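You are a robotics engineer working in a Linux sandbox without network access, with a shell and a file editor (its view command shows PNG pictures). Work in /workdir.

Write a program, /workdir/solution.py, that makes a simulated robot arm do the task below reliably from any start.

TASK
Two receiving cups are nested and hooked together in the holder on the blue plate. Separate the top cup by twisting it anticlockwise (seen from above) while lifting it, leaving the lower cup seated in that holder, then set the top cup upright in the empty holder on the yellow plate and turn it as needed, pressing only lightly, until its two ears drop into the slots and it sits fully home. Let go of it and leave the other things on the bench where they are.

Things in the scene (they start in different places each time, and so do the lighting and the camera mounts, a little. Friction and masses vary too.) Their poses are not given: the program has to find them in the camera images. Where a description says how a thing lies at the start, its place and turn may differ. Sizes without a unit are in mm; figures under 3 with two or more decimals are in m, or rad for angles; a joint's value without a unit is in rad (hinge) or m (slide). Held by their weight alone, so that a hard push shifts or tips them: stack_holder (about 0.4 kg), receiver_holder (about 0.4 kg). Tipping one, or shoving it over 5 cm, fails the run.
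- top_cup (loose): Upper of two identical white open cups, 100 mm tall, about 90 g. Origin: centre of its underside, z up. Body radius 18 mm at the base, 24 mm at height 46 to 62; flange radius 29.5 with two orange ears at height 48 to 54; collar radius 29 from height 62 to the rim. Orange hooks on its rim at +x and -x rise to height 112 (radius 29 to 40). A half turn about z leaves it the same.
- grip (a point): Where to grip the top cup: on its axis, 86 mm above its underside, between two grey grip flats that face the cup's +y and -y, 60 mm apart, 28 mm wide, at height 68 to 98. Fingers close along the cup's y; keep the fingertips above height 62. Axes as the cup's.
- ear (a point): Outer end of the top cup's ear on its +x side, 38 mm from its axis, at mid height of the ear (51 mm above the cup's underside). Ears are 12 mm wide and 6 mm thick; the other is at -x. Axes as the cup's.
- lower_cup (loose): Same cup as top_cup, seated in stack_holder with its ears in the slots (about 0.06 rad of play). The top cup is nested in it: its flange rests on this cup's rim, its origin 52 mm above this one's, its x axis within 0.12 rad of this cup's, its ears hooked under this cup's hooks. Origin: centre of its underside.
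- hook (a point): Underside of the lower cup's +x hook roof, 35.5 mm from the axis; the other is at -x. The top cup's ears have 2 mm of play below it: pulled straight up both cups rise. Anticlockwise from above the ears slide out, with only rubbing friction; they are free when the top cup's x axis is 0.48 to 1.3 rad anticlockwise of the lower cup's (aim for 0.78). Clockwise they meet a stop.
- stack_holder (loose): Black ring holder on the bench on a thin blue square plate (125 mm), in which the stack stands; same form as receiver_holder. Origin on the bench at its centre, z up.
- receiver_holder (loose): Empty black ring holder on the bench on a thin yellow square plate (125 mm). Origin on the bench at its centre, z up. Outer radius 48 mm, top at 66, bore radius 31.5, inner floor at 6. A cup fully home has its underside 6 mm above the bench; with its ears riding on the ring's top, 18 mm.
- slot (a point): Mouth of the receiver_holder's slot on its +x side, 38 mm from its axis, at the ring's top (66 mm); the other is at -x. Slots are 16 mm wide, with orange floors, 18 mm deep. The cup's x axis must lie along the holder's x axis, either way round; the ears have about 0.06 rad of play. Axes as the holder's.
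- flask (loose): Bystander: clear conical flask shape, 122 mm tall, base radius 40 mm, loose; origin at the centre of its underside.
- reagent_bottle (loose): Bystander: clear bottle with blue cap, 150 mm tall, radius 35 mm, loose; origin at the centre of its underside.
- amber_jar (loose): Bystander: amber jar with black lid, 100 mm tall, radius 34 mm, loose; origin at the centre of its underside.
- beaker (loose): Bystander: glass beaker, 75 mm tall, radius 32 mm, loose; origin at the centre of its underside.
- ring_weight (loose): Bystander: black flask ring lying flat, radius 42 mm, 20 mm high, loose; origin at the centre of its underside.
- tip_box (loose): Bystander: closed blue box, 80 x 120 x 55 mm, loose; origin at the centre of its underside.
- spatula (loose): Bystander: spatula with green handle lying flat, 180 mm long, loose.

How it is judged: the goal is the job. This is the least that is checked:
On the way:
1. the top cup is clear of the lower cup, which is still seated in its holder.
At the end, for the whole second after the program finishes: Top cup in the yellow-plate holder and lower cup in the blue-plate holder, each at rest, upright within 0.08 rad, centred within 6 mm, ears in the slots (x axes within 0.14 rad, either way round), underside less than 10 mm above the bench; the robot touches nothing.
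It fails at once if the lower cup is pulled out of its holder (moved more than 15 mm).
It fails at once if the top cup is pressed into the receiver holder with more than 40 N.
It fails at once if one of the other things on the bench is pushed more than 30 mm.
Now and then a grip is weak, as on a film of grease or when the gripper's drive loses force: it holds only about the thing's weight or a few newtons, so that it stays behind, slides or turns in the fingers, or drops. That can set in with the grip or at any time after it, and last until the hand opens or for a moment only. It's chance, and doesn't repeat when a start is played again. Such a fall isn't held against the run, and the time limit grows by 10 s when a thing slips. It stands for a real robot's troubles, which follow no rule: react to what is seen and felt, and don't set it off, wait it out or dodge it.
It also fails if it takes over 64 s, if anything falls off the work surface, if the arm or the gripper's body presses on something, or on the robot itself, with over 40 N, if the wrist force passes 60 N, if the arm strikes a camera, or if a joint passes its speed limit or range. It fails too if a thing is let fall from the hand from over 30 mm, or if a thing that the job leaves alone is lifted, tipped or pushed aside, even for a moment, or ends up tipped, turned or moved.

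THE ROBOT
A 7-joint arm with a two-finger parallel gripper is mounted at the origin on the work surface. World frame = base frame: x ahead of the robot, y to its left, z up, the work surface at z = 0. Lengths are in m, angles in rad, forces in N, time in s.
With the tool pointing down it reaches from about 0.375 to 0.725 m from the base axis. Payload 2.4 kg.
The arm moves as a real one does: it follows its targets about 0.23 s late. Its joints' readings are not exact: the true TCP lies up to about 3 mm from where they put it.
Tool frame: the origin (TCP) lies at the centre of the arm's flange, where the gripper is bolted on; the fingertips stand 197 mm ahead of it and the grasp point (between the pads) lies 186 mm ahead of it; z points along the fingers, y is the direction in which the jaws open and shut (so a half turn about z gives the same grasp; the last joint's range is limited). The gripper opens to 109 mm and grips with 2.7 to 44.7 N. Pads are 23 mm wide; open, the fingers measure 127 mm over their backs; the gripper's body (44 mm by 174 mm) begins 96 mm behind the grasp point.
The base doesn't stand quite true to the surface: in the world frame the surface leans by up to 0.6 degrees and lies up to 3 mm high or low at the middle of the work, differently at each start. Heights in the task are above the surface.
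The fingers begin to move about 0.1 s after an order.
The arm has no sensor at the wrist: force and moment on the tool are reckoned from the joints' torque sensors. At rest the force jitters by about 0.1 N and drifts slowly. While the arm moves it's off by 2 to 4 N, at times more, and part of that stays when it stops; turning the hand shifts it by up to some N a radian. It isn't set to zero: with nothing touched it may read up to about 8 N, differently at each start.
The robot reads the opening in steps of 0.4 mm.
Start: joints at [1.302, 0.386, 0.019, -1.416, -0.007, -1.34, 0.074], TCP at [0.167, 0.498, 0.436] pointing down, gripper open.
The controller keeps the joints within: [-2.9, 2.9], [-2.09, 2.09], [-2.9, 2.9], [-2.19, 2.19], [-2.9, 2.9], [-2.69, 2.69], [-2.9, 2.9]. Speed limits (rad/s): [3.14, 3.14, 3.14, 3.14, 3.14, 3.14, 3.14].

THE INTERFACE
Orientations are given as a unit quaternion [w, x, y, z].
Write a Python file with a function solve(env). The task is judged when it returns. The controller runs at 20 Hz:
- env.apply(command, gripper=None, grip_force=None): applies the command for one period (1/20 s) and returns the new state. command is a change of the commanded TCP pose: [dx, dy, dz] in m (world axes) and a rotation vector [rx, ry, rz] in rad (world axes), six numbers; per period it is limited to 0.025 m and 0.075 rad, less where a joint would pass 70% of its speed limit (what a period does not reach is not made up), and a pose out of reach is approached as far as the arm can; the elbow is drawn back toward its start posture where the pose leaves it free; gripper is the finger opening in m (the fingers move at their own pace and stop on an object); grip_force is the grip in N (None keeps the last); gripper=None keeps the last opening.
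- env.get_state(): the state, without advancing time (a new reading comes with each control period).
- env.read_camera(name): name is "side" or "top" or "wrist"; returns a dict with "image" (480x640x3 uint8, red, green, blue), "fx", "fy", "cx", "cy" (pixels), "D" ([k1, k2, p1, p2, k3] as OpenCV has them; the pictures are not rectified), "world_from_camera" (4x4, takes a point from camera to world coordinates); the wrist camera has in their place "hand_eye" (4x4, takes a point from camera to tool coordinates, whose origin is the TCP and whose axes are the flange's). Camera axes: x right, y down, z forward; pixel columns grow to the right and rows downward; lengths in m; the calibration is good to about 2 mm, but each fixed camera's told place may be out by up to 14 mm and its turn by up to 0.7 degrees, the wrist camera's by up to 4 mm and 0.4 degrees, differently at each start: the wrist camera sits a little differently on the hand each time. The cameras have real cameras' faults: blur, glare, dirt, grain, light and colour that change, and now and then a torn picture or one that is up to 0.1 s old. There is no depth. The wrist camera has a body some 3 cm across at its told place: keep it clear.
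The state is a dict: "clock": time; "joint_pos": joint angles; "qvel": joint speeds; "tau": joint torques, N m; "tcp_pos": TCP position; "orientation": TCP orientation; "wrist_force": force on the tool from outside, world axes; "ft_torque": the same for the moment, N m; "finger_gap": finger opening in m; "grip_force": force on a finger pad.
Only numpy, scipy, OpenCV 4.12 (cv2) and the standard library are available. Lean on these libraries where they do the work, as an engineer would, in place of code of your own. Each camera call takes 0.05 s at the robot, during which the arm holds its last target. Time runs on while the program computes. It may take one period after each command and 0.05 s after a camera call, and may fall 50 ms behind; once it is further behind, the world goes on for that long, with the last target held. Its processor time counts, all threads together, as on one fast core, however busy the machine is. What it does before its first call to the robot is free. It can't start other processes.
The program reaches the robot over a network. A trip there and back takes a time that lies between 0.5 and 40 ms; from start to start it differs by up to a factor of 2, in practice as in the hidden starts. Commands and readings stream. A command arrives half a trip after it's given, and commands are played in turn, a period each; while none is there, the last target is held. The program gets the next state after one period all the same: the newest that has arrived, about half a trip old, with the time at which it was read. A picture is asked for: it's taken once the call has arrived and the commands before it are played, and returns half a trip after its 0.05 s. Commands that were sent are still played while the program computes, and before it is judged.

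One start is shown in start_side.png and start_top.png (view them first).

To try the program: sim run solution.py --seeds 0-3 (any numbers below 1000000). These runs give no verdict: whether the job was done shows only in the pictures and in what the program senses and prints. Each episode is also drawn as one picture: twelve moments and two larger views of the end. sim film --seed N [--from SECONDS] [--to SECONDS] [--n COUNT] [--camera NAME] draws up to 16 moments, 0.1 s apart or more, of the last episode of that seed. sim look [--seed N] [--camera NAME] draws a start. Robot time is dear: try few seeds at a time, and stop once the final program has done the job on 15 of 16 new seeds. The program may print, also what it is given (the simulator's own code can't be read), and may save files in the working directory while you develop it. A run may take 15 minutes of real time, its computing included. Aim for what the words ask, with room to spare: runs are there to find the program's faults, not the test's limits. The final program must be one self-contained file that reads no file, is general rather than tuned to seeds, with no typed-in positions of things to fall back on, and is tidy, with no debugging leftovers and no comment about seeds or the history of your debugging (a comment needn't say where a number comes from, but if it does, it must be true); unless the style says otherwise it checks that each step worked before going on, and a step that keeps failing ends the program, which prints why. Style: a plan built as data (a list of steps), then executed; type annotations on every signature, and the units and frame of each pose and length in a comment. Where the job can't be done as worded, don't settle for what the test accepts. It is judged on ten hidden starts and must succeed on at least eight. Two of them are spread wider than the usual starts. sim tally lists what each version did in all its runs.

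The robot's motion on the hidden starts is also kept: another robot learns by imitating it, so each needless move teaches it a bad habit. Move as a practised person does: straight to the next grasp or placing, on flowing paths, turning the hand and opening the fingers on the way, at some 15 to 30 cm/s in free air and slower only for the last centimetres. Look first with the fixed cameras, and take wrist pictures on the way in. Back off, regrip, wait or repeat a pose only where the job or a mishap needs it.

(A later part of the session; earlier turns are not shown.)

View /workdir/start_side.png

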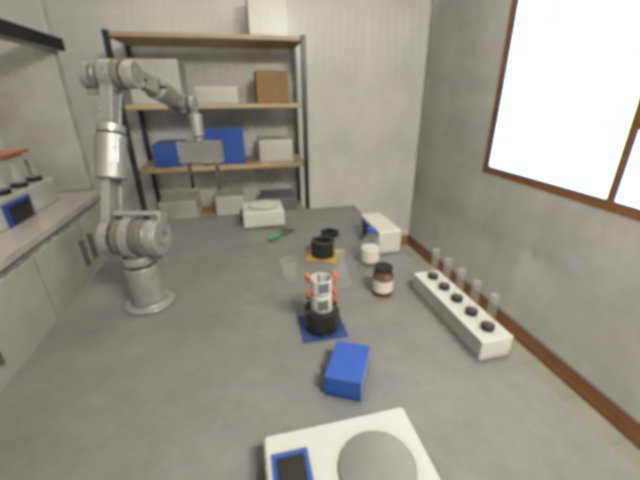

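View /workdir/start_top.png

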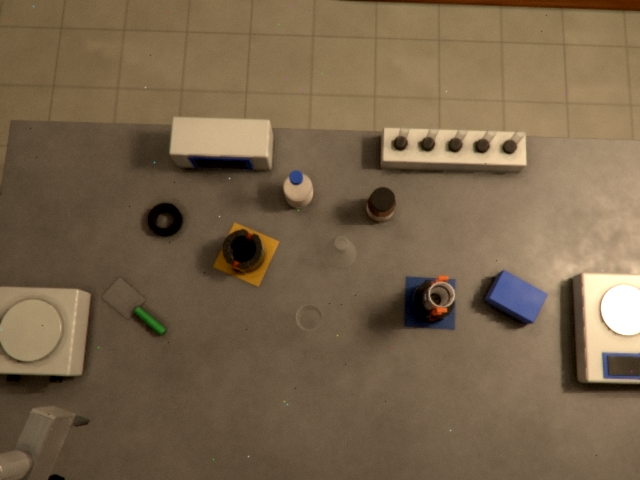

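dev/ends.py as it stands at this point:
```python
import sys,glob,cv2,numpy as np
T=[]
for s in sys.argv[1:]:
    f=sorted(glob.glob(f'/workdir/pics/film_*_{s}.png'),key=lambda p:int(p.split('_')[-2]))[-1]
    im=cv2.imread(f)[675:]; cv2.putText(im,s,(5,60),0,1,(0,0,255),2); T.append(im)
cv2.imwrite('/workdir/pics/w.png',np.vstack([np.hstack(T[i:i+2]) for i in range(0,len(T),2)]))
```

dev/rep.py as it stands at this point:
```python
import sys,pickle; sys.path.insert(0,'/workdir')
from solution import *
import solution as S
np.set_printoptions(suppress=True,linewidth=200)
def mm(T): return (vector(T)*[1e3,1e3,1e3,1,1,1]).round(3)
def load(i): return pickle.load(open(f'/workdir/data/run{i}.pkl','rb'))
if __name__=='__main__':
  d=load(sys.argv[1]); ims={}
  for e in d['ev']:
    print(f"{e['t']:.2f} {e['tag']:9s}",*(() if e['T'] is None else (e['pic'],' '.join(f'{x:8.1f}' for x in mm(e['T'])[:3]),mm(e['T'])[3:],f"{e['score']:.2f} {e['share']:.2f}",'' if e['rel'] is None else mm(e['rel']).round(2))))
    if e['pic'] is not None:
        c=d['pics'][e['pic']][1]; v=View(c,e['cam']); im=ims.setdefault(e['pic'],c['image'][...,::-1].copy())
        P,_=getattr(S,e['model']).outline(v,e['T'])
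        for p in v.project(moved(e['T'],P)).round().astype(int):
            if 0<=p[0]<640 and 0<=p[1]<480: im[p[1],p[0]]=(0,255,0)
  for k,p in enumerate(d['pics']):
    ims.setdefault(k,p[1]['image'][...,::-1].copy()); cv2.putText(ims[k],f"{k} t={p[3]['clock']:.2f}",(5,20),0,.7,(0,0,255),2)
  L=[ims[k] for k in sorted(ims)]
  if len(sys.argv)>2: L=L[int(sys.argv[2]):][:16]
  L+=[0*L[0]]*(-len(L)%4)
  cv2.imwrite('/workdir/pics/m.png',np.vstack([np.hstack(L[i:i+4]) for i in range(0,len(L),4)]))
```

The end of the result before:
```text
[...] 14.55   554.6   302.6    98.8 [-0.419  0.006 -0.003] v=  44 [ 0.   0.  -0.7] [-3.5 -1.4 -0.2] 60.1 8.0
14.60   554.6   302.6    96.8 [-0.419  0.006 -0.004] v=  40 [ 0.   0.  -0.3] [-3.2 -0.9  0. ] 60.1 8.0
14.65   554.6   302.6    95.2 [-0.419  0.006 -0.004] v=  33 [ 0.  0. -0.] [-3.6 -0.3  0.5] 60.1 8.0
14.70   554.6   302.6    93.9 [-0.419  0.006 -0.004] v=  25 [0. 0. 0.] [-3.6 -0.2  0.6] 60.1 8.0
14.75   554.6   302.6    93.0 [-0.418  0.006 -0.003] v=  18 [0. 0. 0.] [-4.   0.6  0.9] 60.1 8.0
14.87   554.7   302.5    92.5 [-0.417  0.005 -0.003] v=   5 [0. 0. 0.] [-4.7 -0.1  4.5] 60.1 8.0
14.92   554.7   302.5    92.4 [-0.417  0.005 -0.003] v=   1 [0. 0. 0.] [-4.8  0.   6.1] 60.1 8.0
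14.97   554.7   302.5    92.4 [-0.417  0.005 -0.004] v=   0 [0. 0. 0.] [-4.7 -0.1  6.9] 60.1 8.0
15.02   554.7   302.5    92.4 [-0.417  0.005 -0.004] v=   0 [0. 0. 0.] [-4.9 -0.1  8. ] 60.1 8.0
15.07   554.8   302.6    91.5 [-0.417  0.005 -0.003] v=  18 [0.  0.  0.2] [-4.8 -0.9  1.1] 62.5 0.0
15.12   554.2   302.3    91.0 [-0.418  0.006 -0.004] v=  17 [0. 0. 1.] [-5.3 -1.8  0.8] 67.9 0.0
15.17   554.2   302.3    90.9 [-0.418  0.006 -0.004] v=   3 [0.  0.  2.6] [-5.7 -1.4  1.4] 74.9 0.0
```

```bash
cd /workdir && sim run solution.py --seeds 200-203 | grep -v -e printed: -e drawn | sed 's/peaks (.*limit): //'; python3 dev/ends.py 200 201 202 203
```

View /workdir/pics/w.png

```text
seed 200: ran (12.84 s, 0.17 s of it while the program computed)
  {'wrist_N': 2.54, 'joint_speed': 0.35}
    The top cup sits home in the receiver.
seed 201: ran (13.44 s, 0.18 s of it while the program computed)
  {'wrist_N': 5.55, 'joint_speed': 0.35}
    The top cup sits home in the receiver.
seed 202: ran (12.72 s, 0.06 s of it while the program computed)
  {'wrist_N': 1.69, 'joint_speed': 0.35}
    The top cup sits home in the receiver.
seed 203: ran (12.29 s, 0.17 s of it while the program computed)
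  {'wrist_N': 4.06, 'joint_speed': 0.35}
    The top cup sits home in the receiver.
4 run
```

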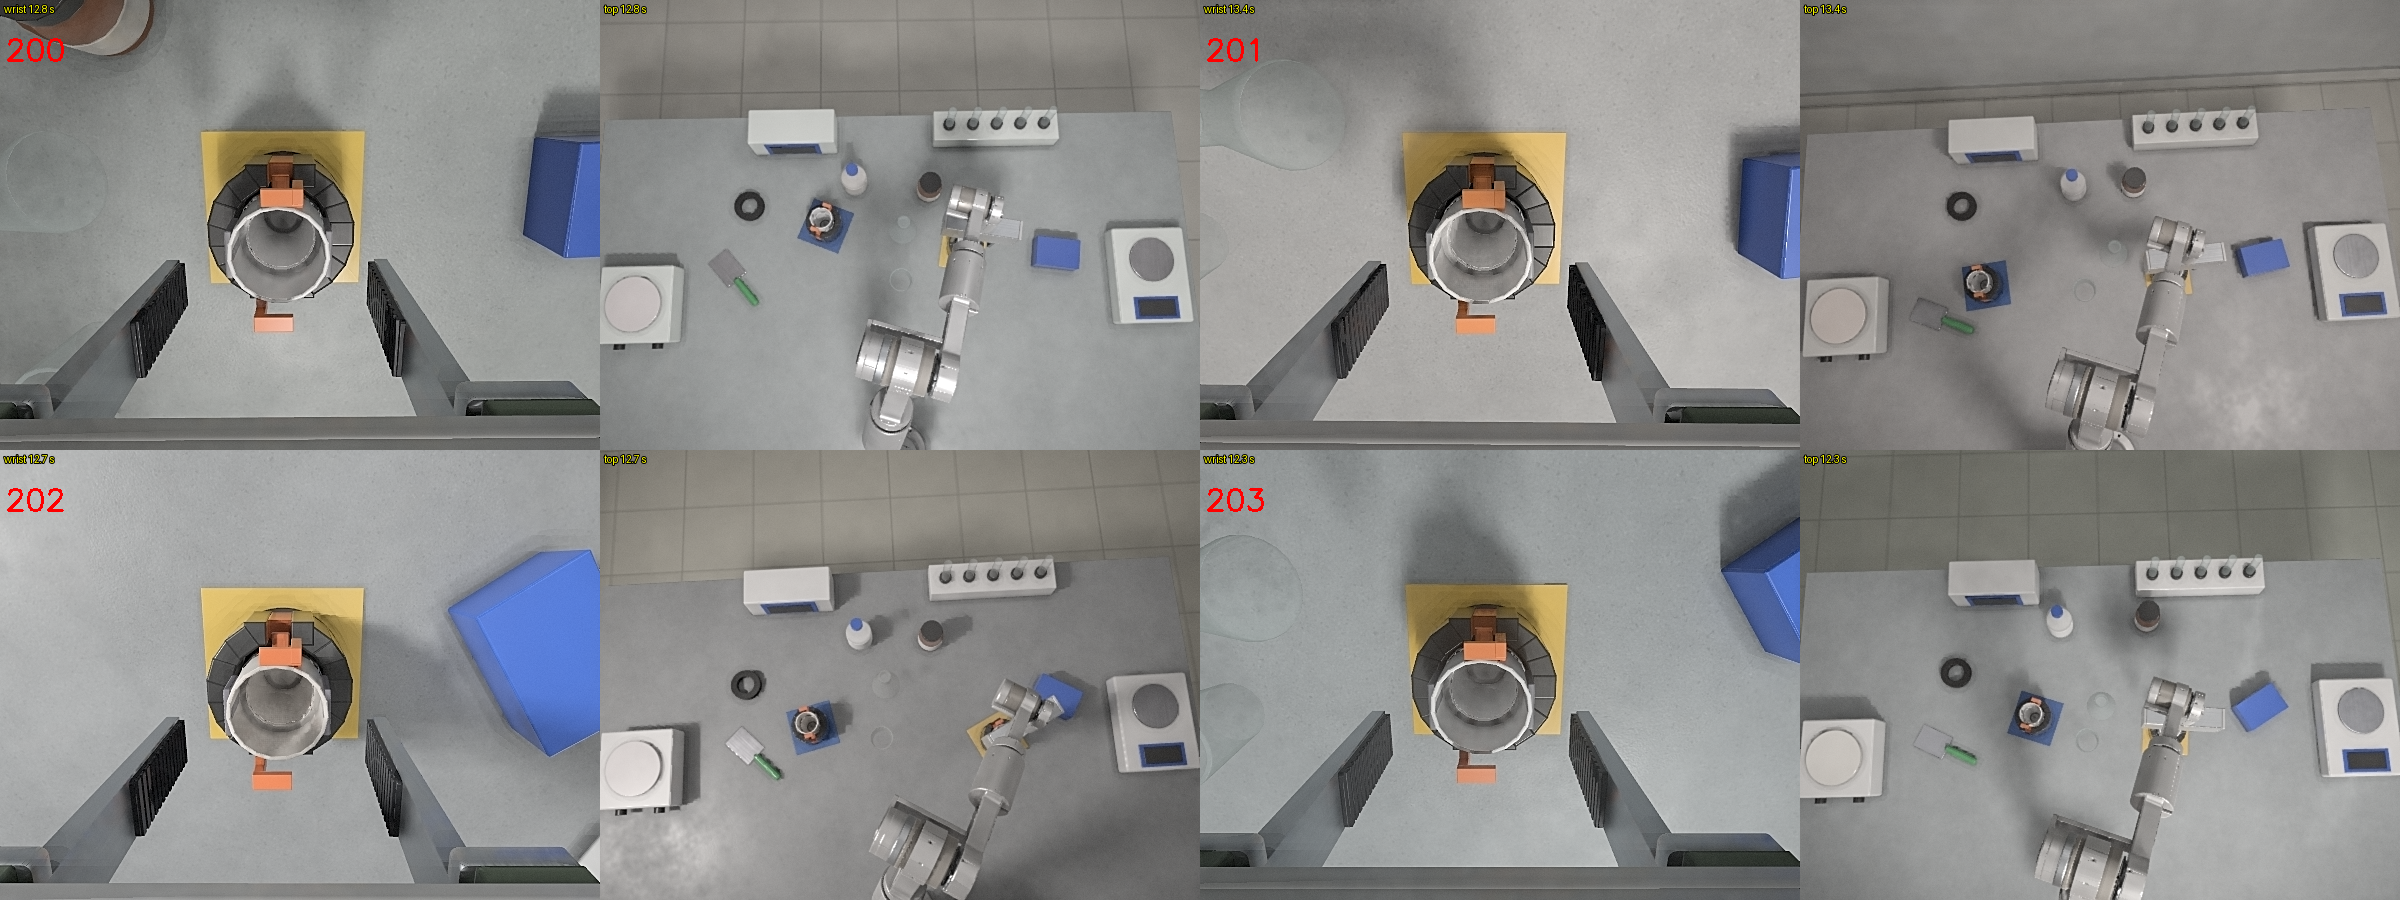

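```bash
cd /workdir && sim run solution.py --seeds 204-209 | grep -v -e printed: -e drawn | sed 's/peaks (.*limit): //'; python3 dev/ends.py 204 205 206 207 208 209
```

View /workdir/pics/w.png

```text
seed 204: ran (13.13 s, 0.22 s of it while the program computed)
  {'wrist_N': 3.49, 'joint_speed': 0.35}
    The top cup sits home in the receiver.
seed 205: ran (12.29 s, 0.16 s of it while the program computed)
  {'wrist_N': 1.84, 'joint_speed': 0.34}
    The top cup sits home in the receiver.
seed 206: ran (13.07 s, 0.12 s of it while the program computed)
  {'wrist_N': 13.73, 'joint_speed': 0.34}
    The top cup sits home in the receiver.
seed 207: ran (12.74 s, 0.16 s of it while the program computed)
  {'wrist_N': 9.68, 'joint_speed': 0.35}
    The top cup sits home in the receiver.
seed 208: ran (12.51 s, 0.1 s of it while the program computed)
  {'wrist_N': 7.16, 'joint_speed': 0.35}
    The top cup sits home in the receiver.
seed 209: ran (13.59 s, 0.13 s of it while the program computed)
  {'wrist_N': 3.82, 'joint_speed': 0.34}
    The top cup sits home in the receiver.
6 run
```

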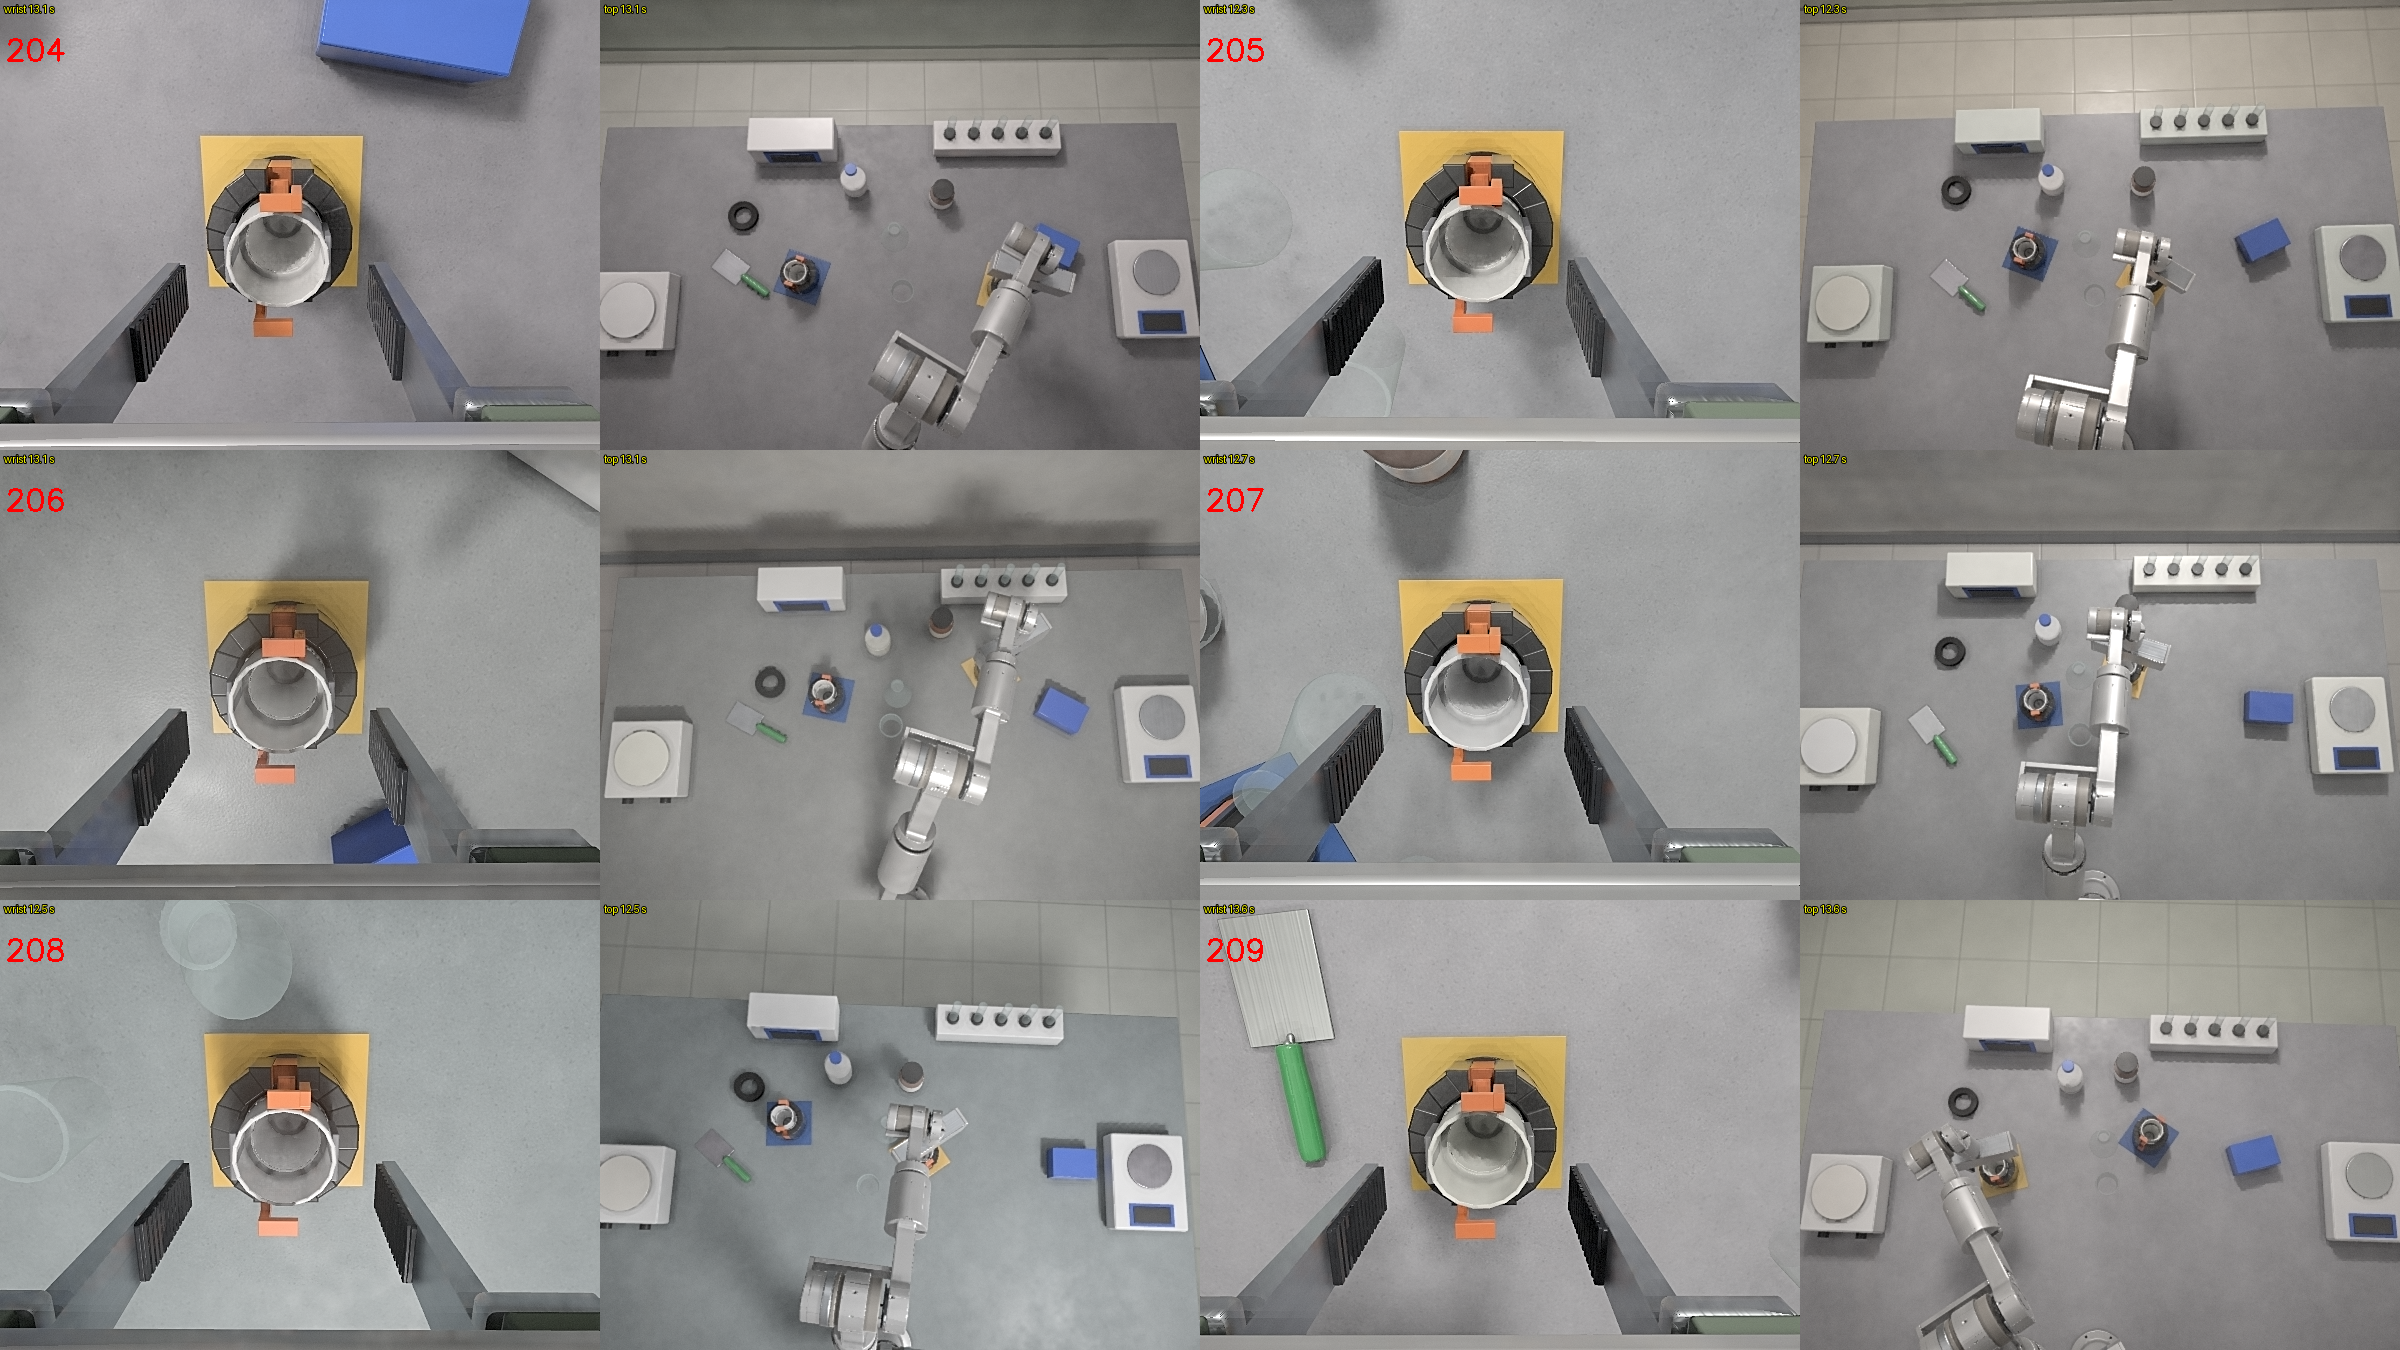

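```bash
cd /workdir && sim run solution.py --seeds 210-215 | grep -v -e printed: -e drawn | sed 's/peaks (.*limit): //'; python3 dev/ends.py 210 211 212 213 214 215; sim tally | tail -4; grep -n -i -E "seed|debug|LOG\(|open\(|TODO" solution.py; wc -l solution.py
```

View /workdir/pics/w.png

```text
seed 210: ran (14.11 s, 0.18 s of it while the program computed)
  {'wrist_N': 2.95, 'joint_speed': 0.39}
    The top cup sits home in the receiver.
seed 211: ran (12.78 s, 0.19 s of it while the program computed)
  {'wrist_N': 1.9, 'joint_speed': 0.34}
    The top cup sits home in the receiver.
seed 212: ran (13.67 s, 0.19 s of it while the program computed)
  {'wrist_N': 7.26, 'joint_speed': 0.39}
    The top cup sits home in the receiver.
seed 213: ran (21.84 s, 1.0 s of it while the program computed)
  {'wrist_N': 3.43, 'joint_speed': 0.69}
    'line up' failed: the receiver is not under the cup. Going on from 'line up'.
    'line up' failed: the receiver is not under the cup. Going on from 'line up'.
    'line up' failed: the receiver is not under the cup. Going on from 'let go'.
    Giving up at 'line up': the receiver is not under the cup.
seed 214: ran (25.42 s, 0.26 s of it while the program computed)
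  {'wrist_N': 10.79, 'joint_speed': 0.35}
    'seat' failed: the ears did not drop into the slots. Going on from 'back off'.
    'seat' failed: the ears did not drop into the slots. Going on from 'back off'.
    'seat' failed: the ears did not drop into the slots. Going on from 'let go'.
    The top cup sits home in the receiver.
seed 215: ran (12.42 s, 0.21 s of it while the program computed)
  {'wrist_N': 5.12, 'joint_speed': 0.34}
    The top cup sits home in the receiver.
6 run
version 29, dev/logged.py: 1 runs, on seeds 112; peak wrist force 5 N, highest fall 1 mm, largest shift of a thing to be left alone 0 mm
version 30, dev/logged.py: 1 runs, on seeds 24; peak wrist force 2 N, highest fall 0 mm, largest shift of a thing to be left alone 0 mm
version 31, dev/logged.py: 3 runs, on seeds 24,27,112; peak wrist force 6 N, highest fall 0 mm, largest shift of a thing to be left alone 0 mm
version 32, solution.py as it stands: 16 runs, on seeds 200-215; peak wrist force 14 N, highest fall 14 mm, largest shift of a thing to be left alone 2 mm
984 solution.py
```

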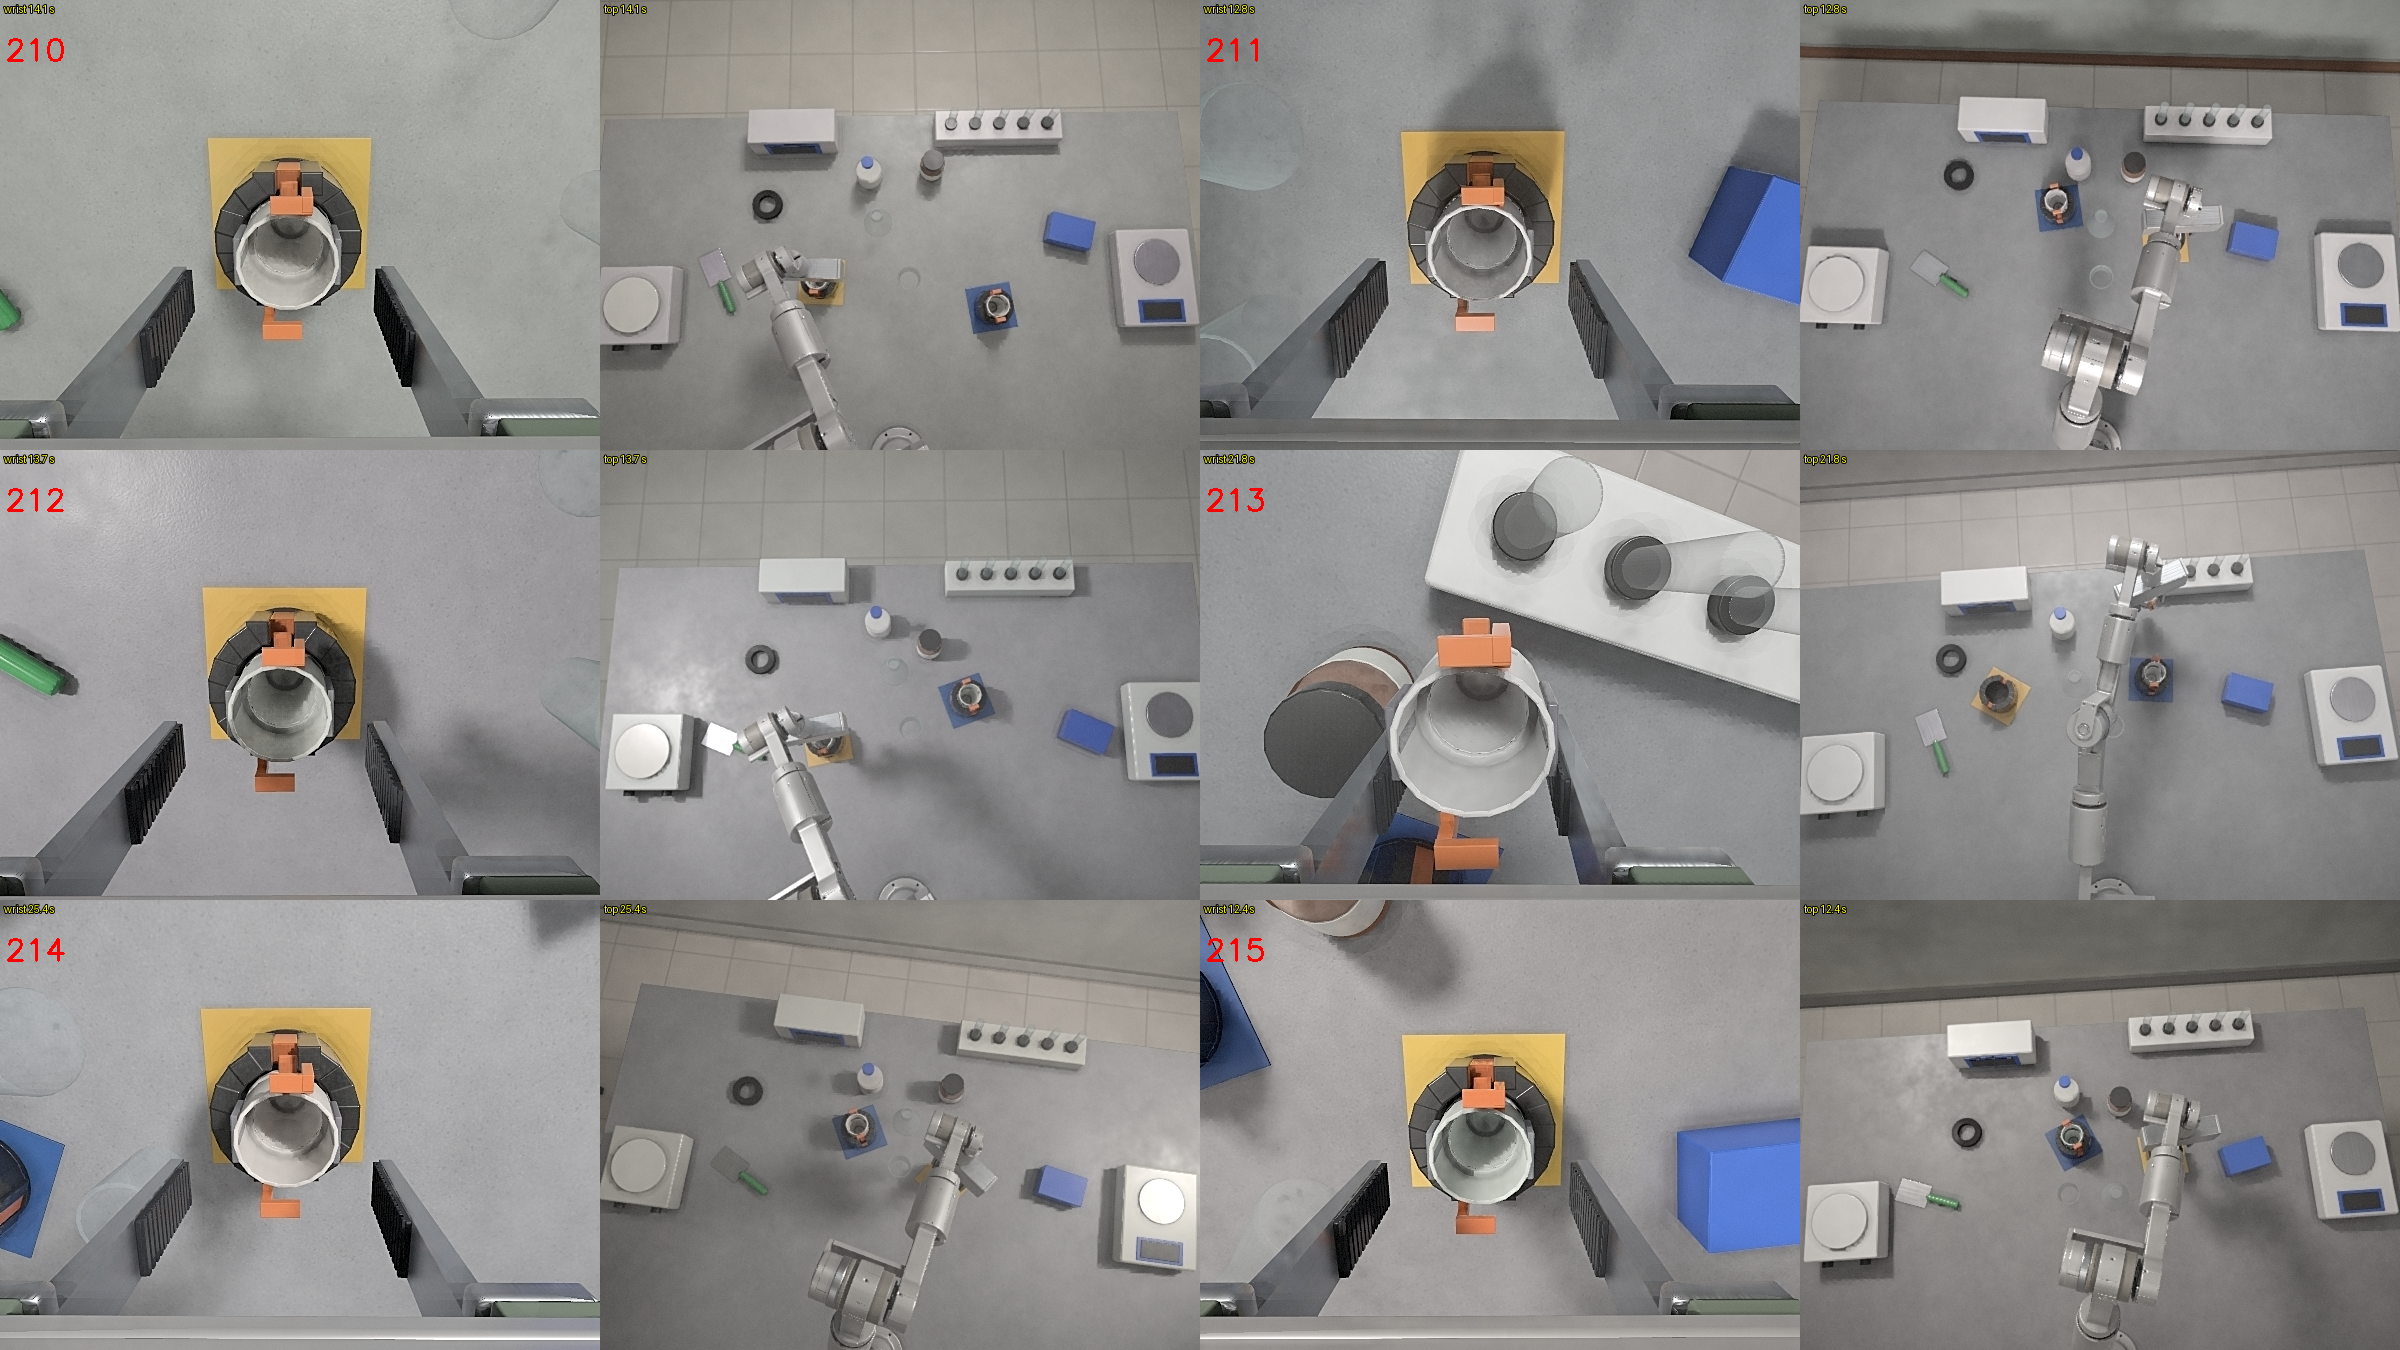

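```bash
cd /workdir && sim look --seed 213 --camera top; cp pics/$(ls -t pics | head -1) pics/l213.png; sim film --seed 214 --from 9 --to 22.5 --n 16 --camera wrist; cp pics/$(ls -t pics | head -1) pics/f214.png; sim film --seed 213 --from 7 --to 21.5 --n 12 --camera top; cp pics/$(ls -t pics | head -1) pics/f213.png
```

View /workdir/pics/l213.png

View /workdir/pics/f214.png

View /workdir/pics/f213.png

```text
picture: /workdir/pics/look_3.png
picture: /workdir/pics/part_2_214.png
picture: /workdir/pics/part_3_213.png
```

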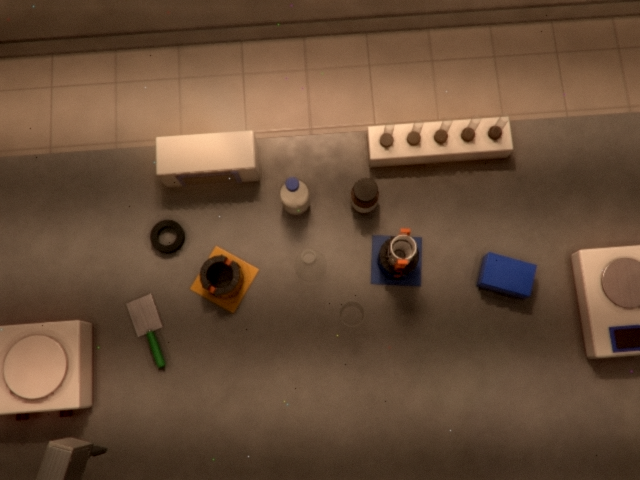

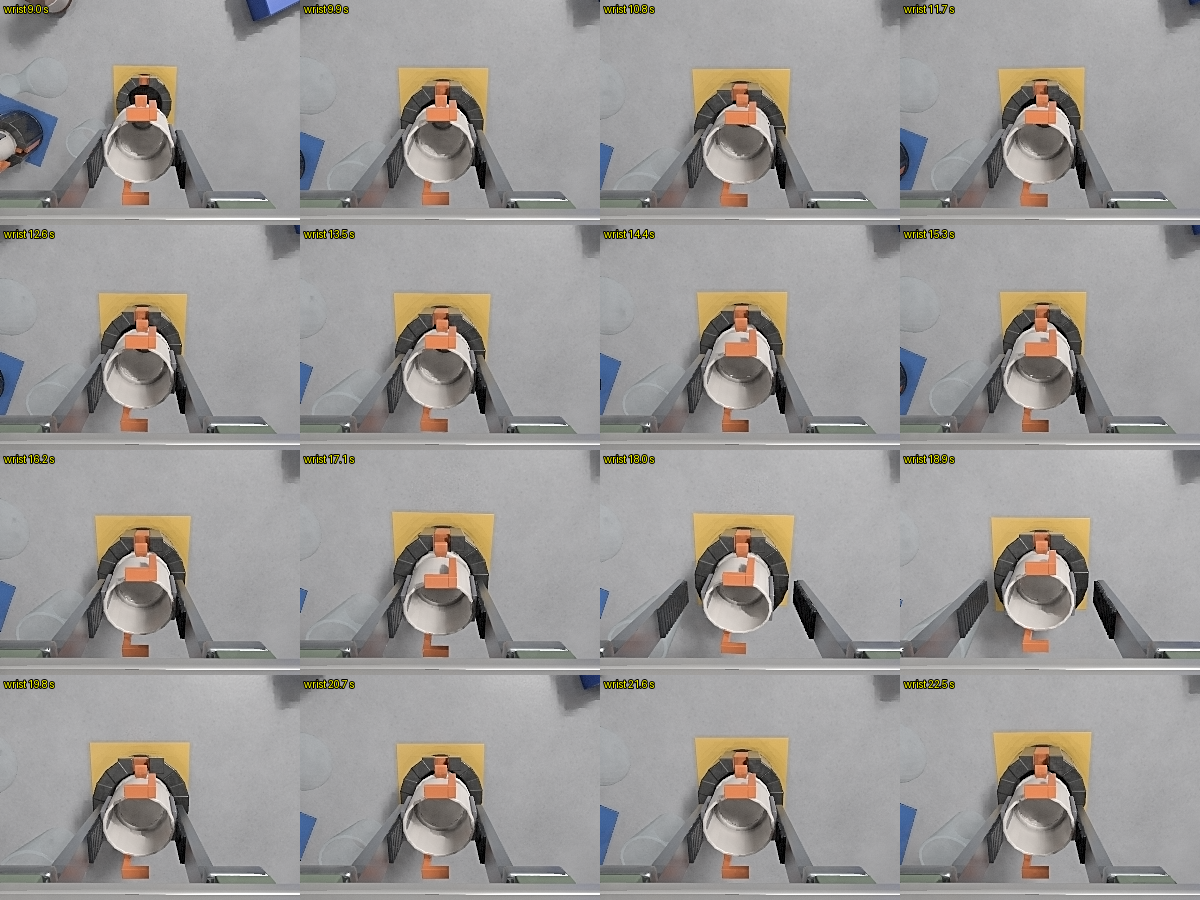

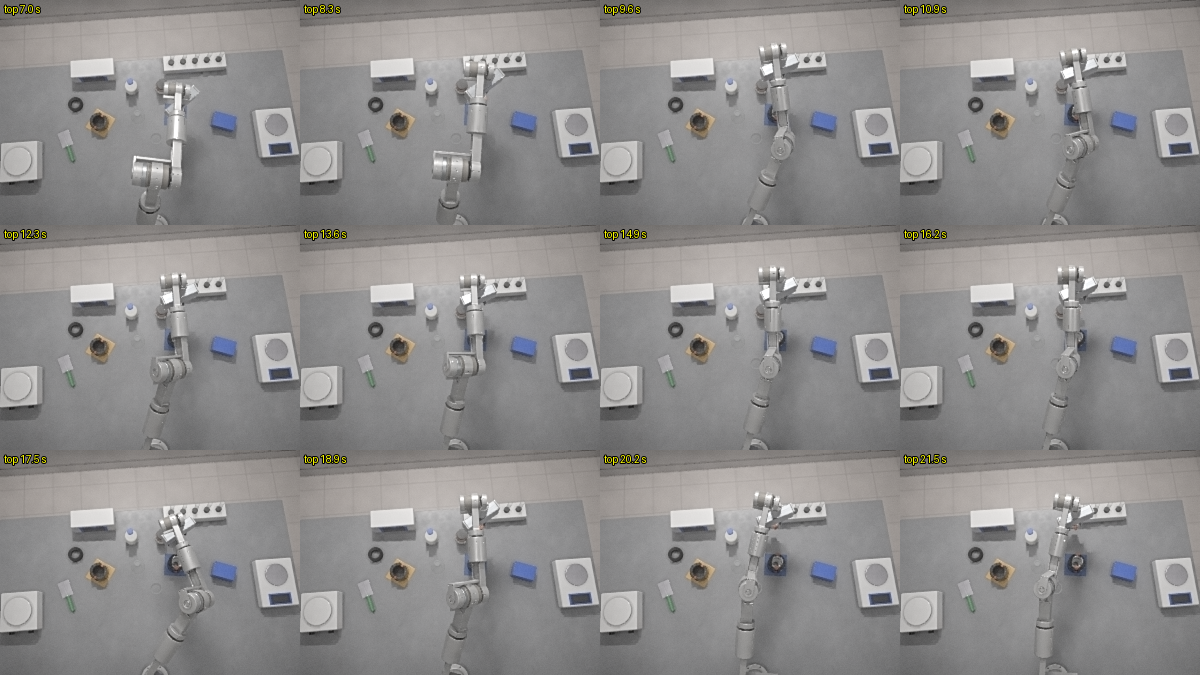

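```bash
cd /workdir && mkdir -p looks && for s in 213 $(seq 300 359); do f=$(sim look --seed $s --camera top | sed 's/picture: //'); mv $f looks/$s.png; done; cat > dev/surv.py <<'E'
from rep import *
import glob
c=load(49)['pics'][0][1]; T=[]
for f in sorted(glob.glob('/workdir/looks/*.png')):
    im=cv2.imread(f); v=View(dict(c,image=im[...,::-1].copy()),c['world_from_camera'])
    for m,h,col in ((BLUE_HOLDER,.17,(255,255,0)),(YELLOW_HOLDER,.05,(0,255,0))):
        try: p=v.project(find_holder(v,m,h)[None,:3,3])[0]; cv2.circle(im,tuple(p.astype(int)),45,col,4)
        except StepFailed: cv2.putText(im,'NONE',(200,400),0,2,col,4)
    cv2.putText(im,f[-7:-4],(5,470),0,1.6,(0,0,255),4); T.append(cv2.resize(im,(256,192),interpolation=cv2.INTER_AREA))
T+=[0*T[0]]*(-len(T)%8); cv2.imwrite('/workdir/pics/w.png',np.vstack([np.hstack(T[i:i+8]) for i in range(0,len(T),8)]))
E
python3 dev/surv.py
```

View /workdir/pics/w.png

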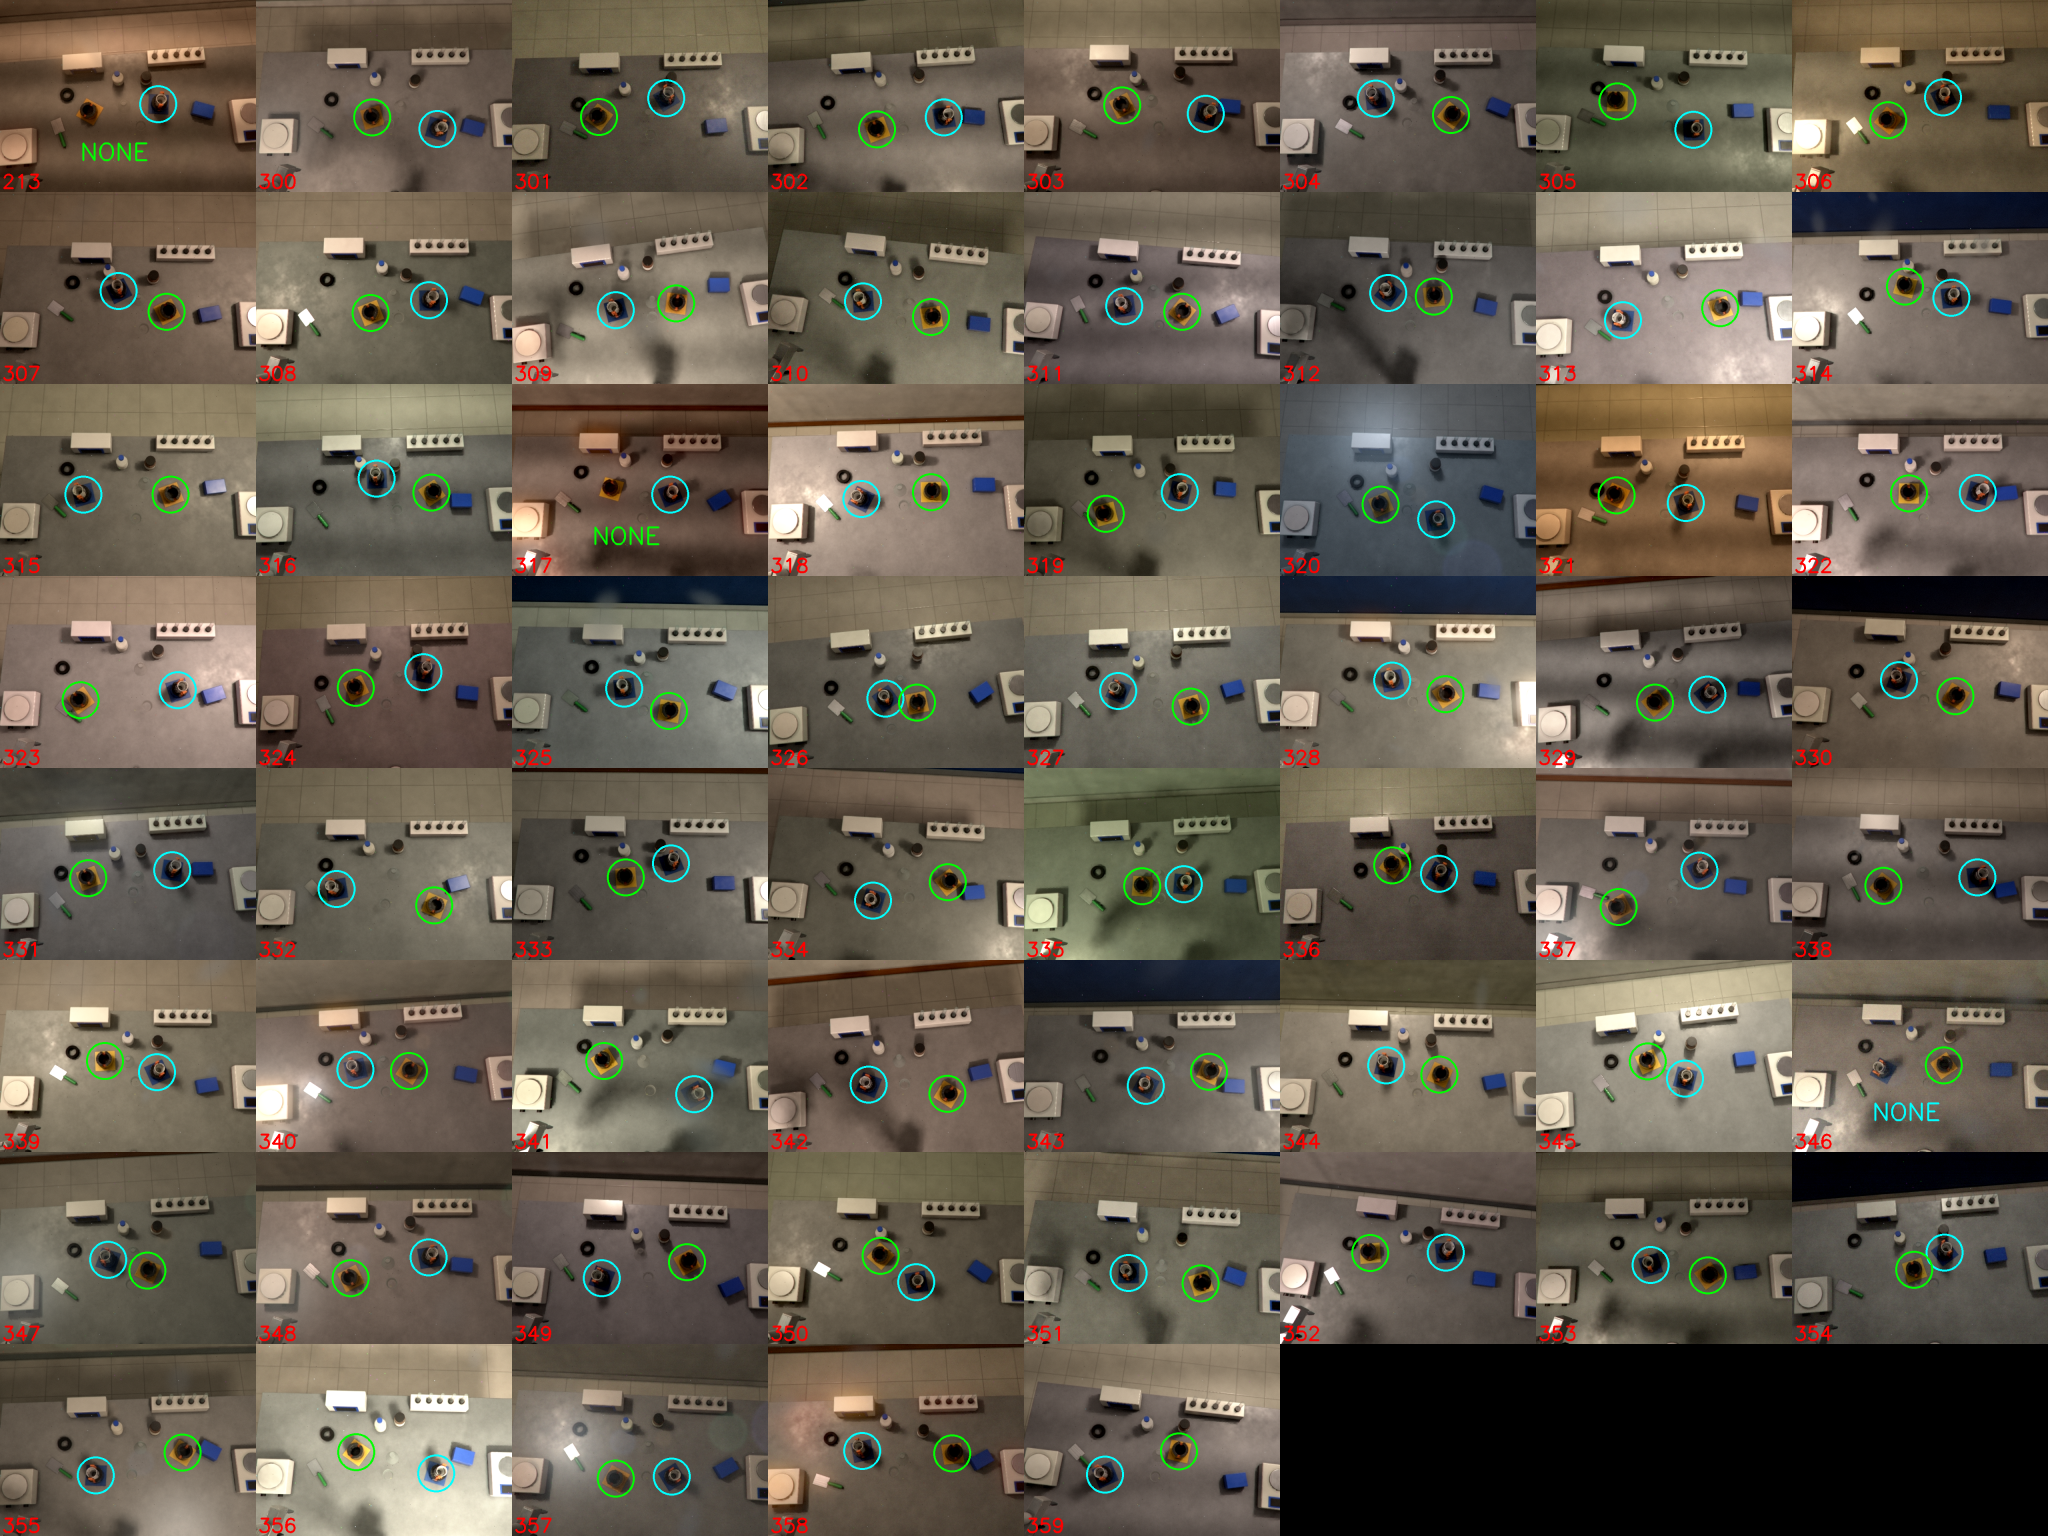

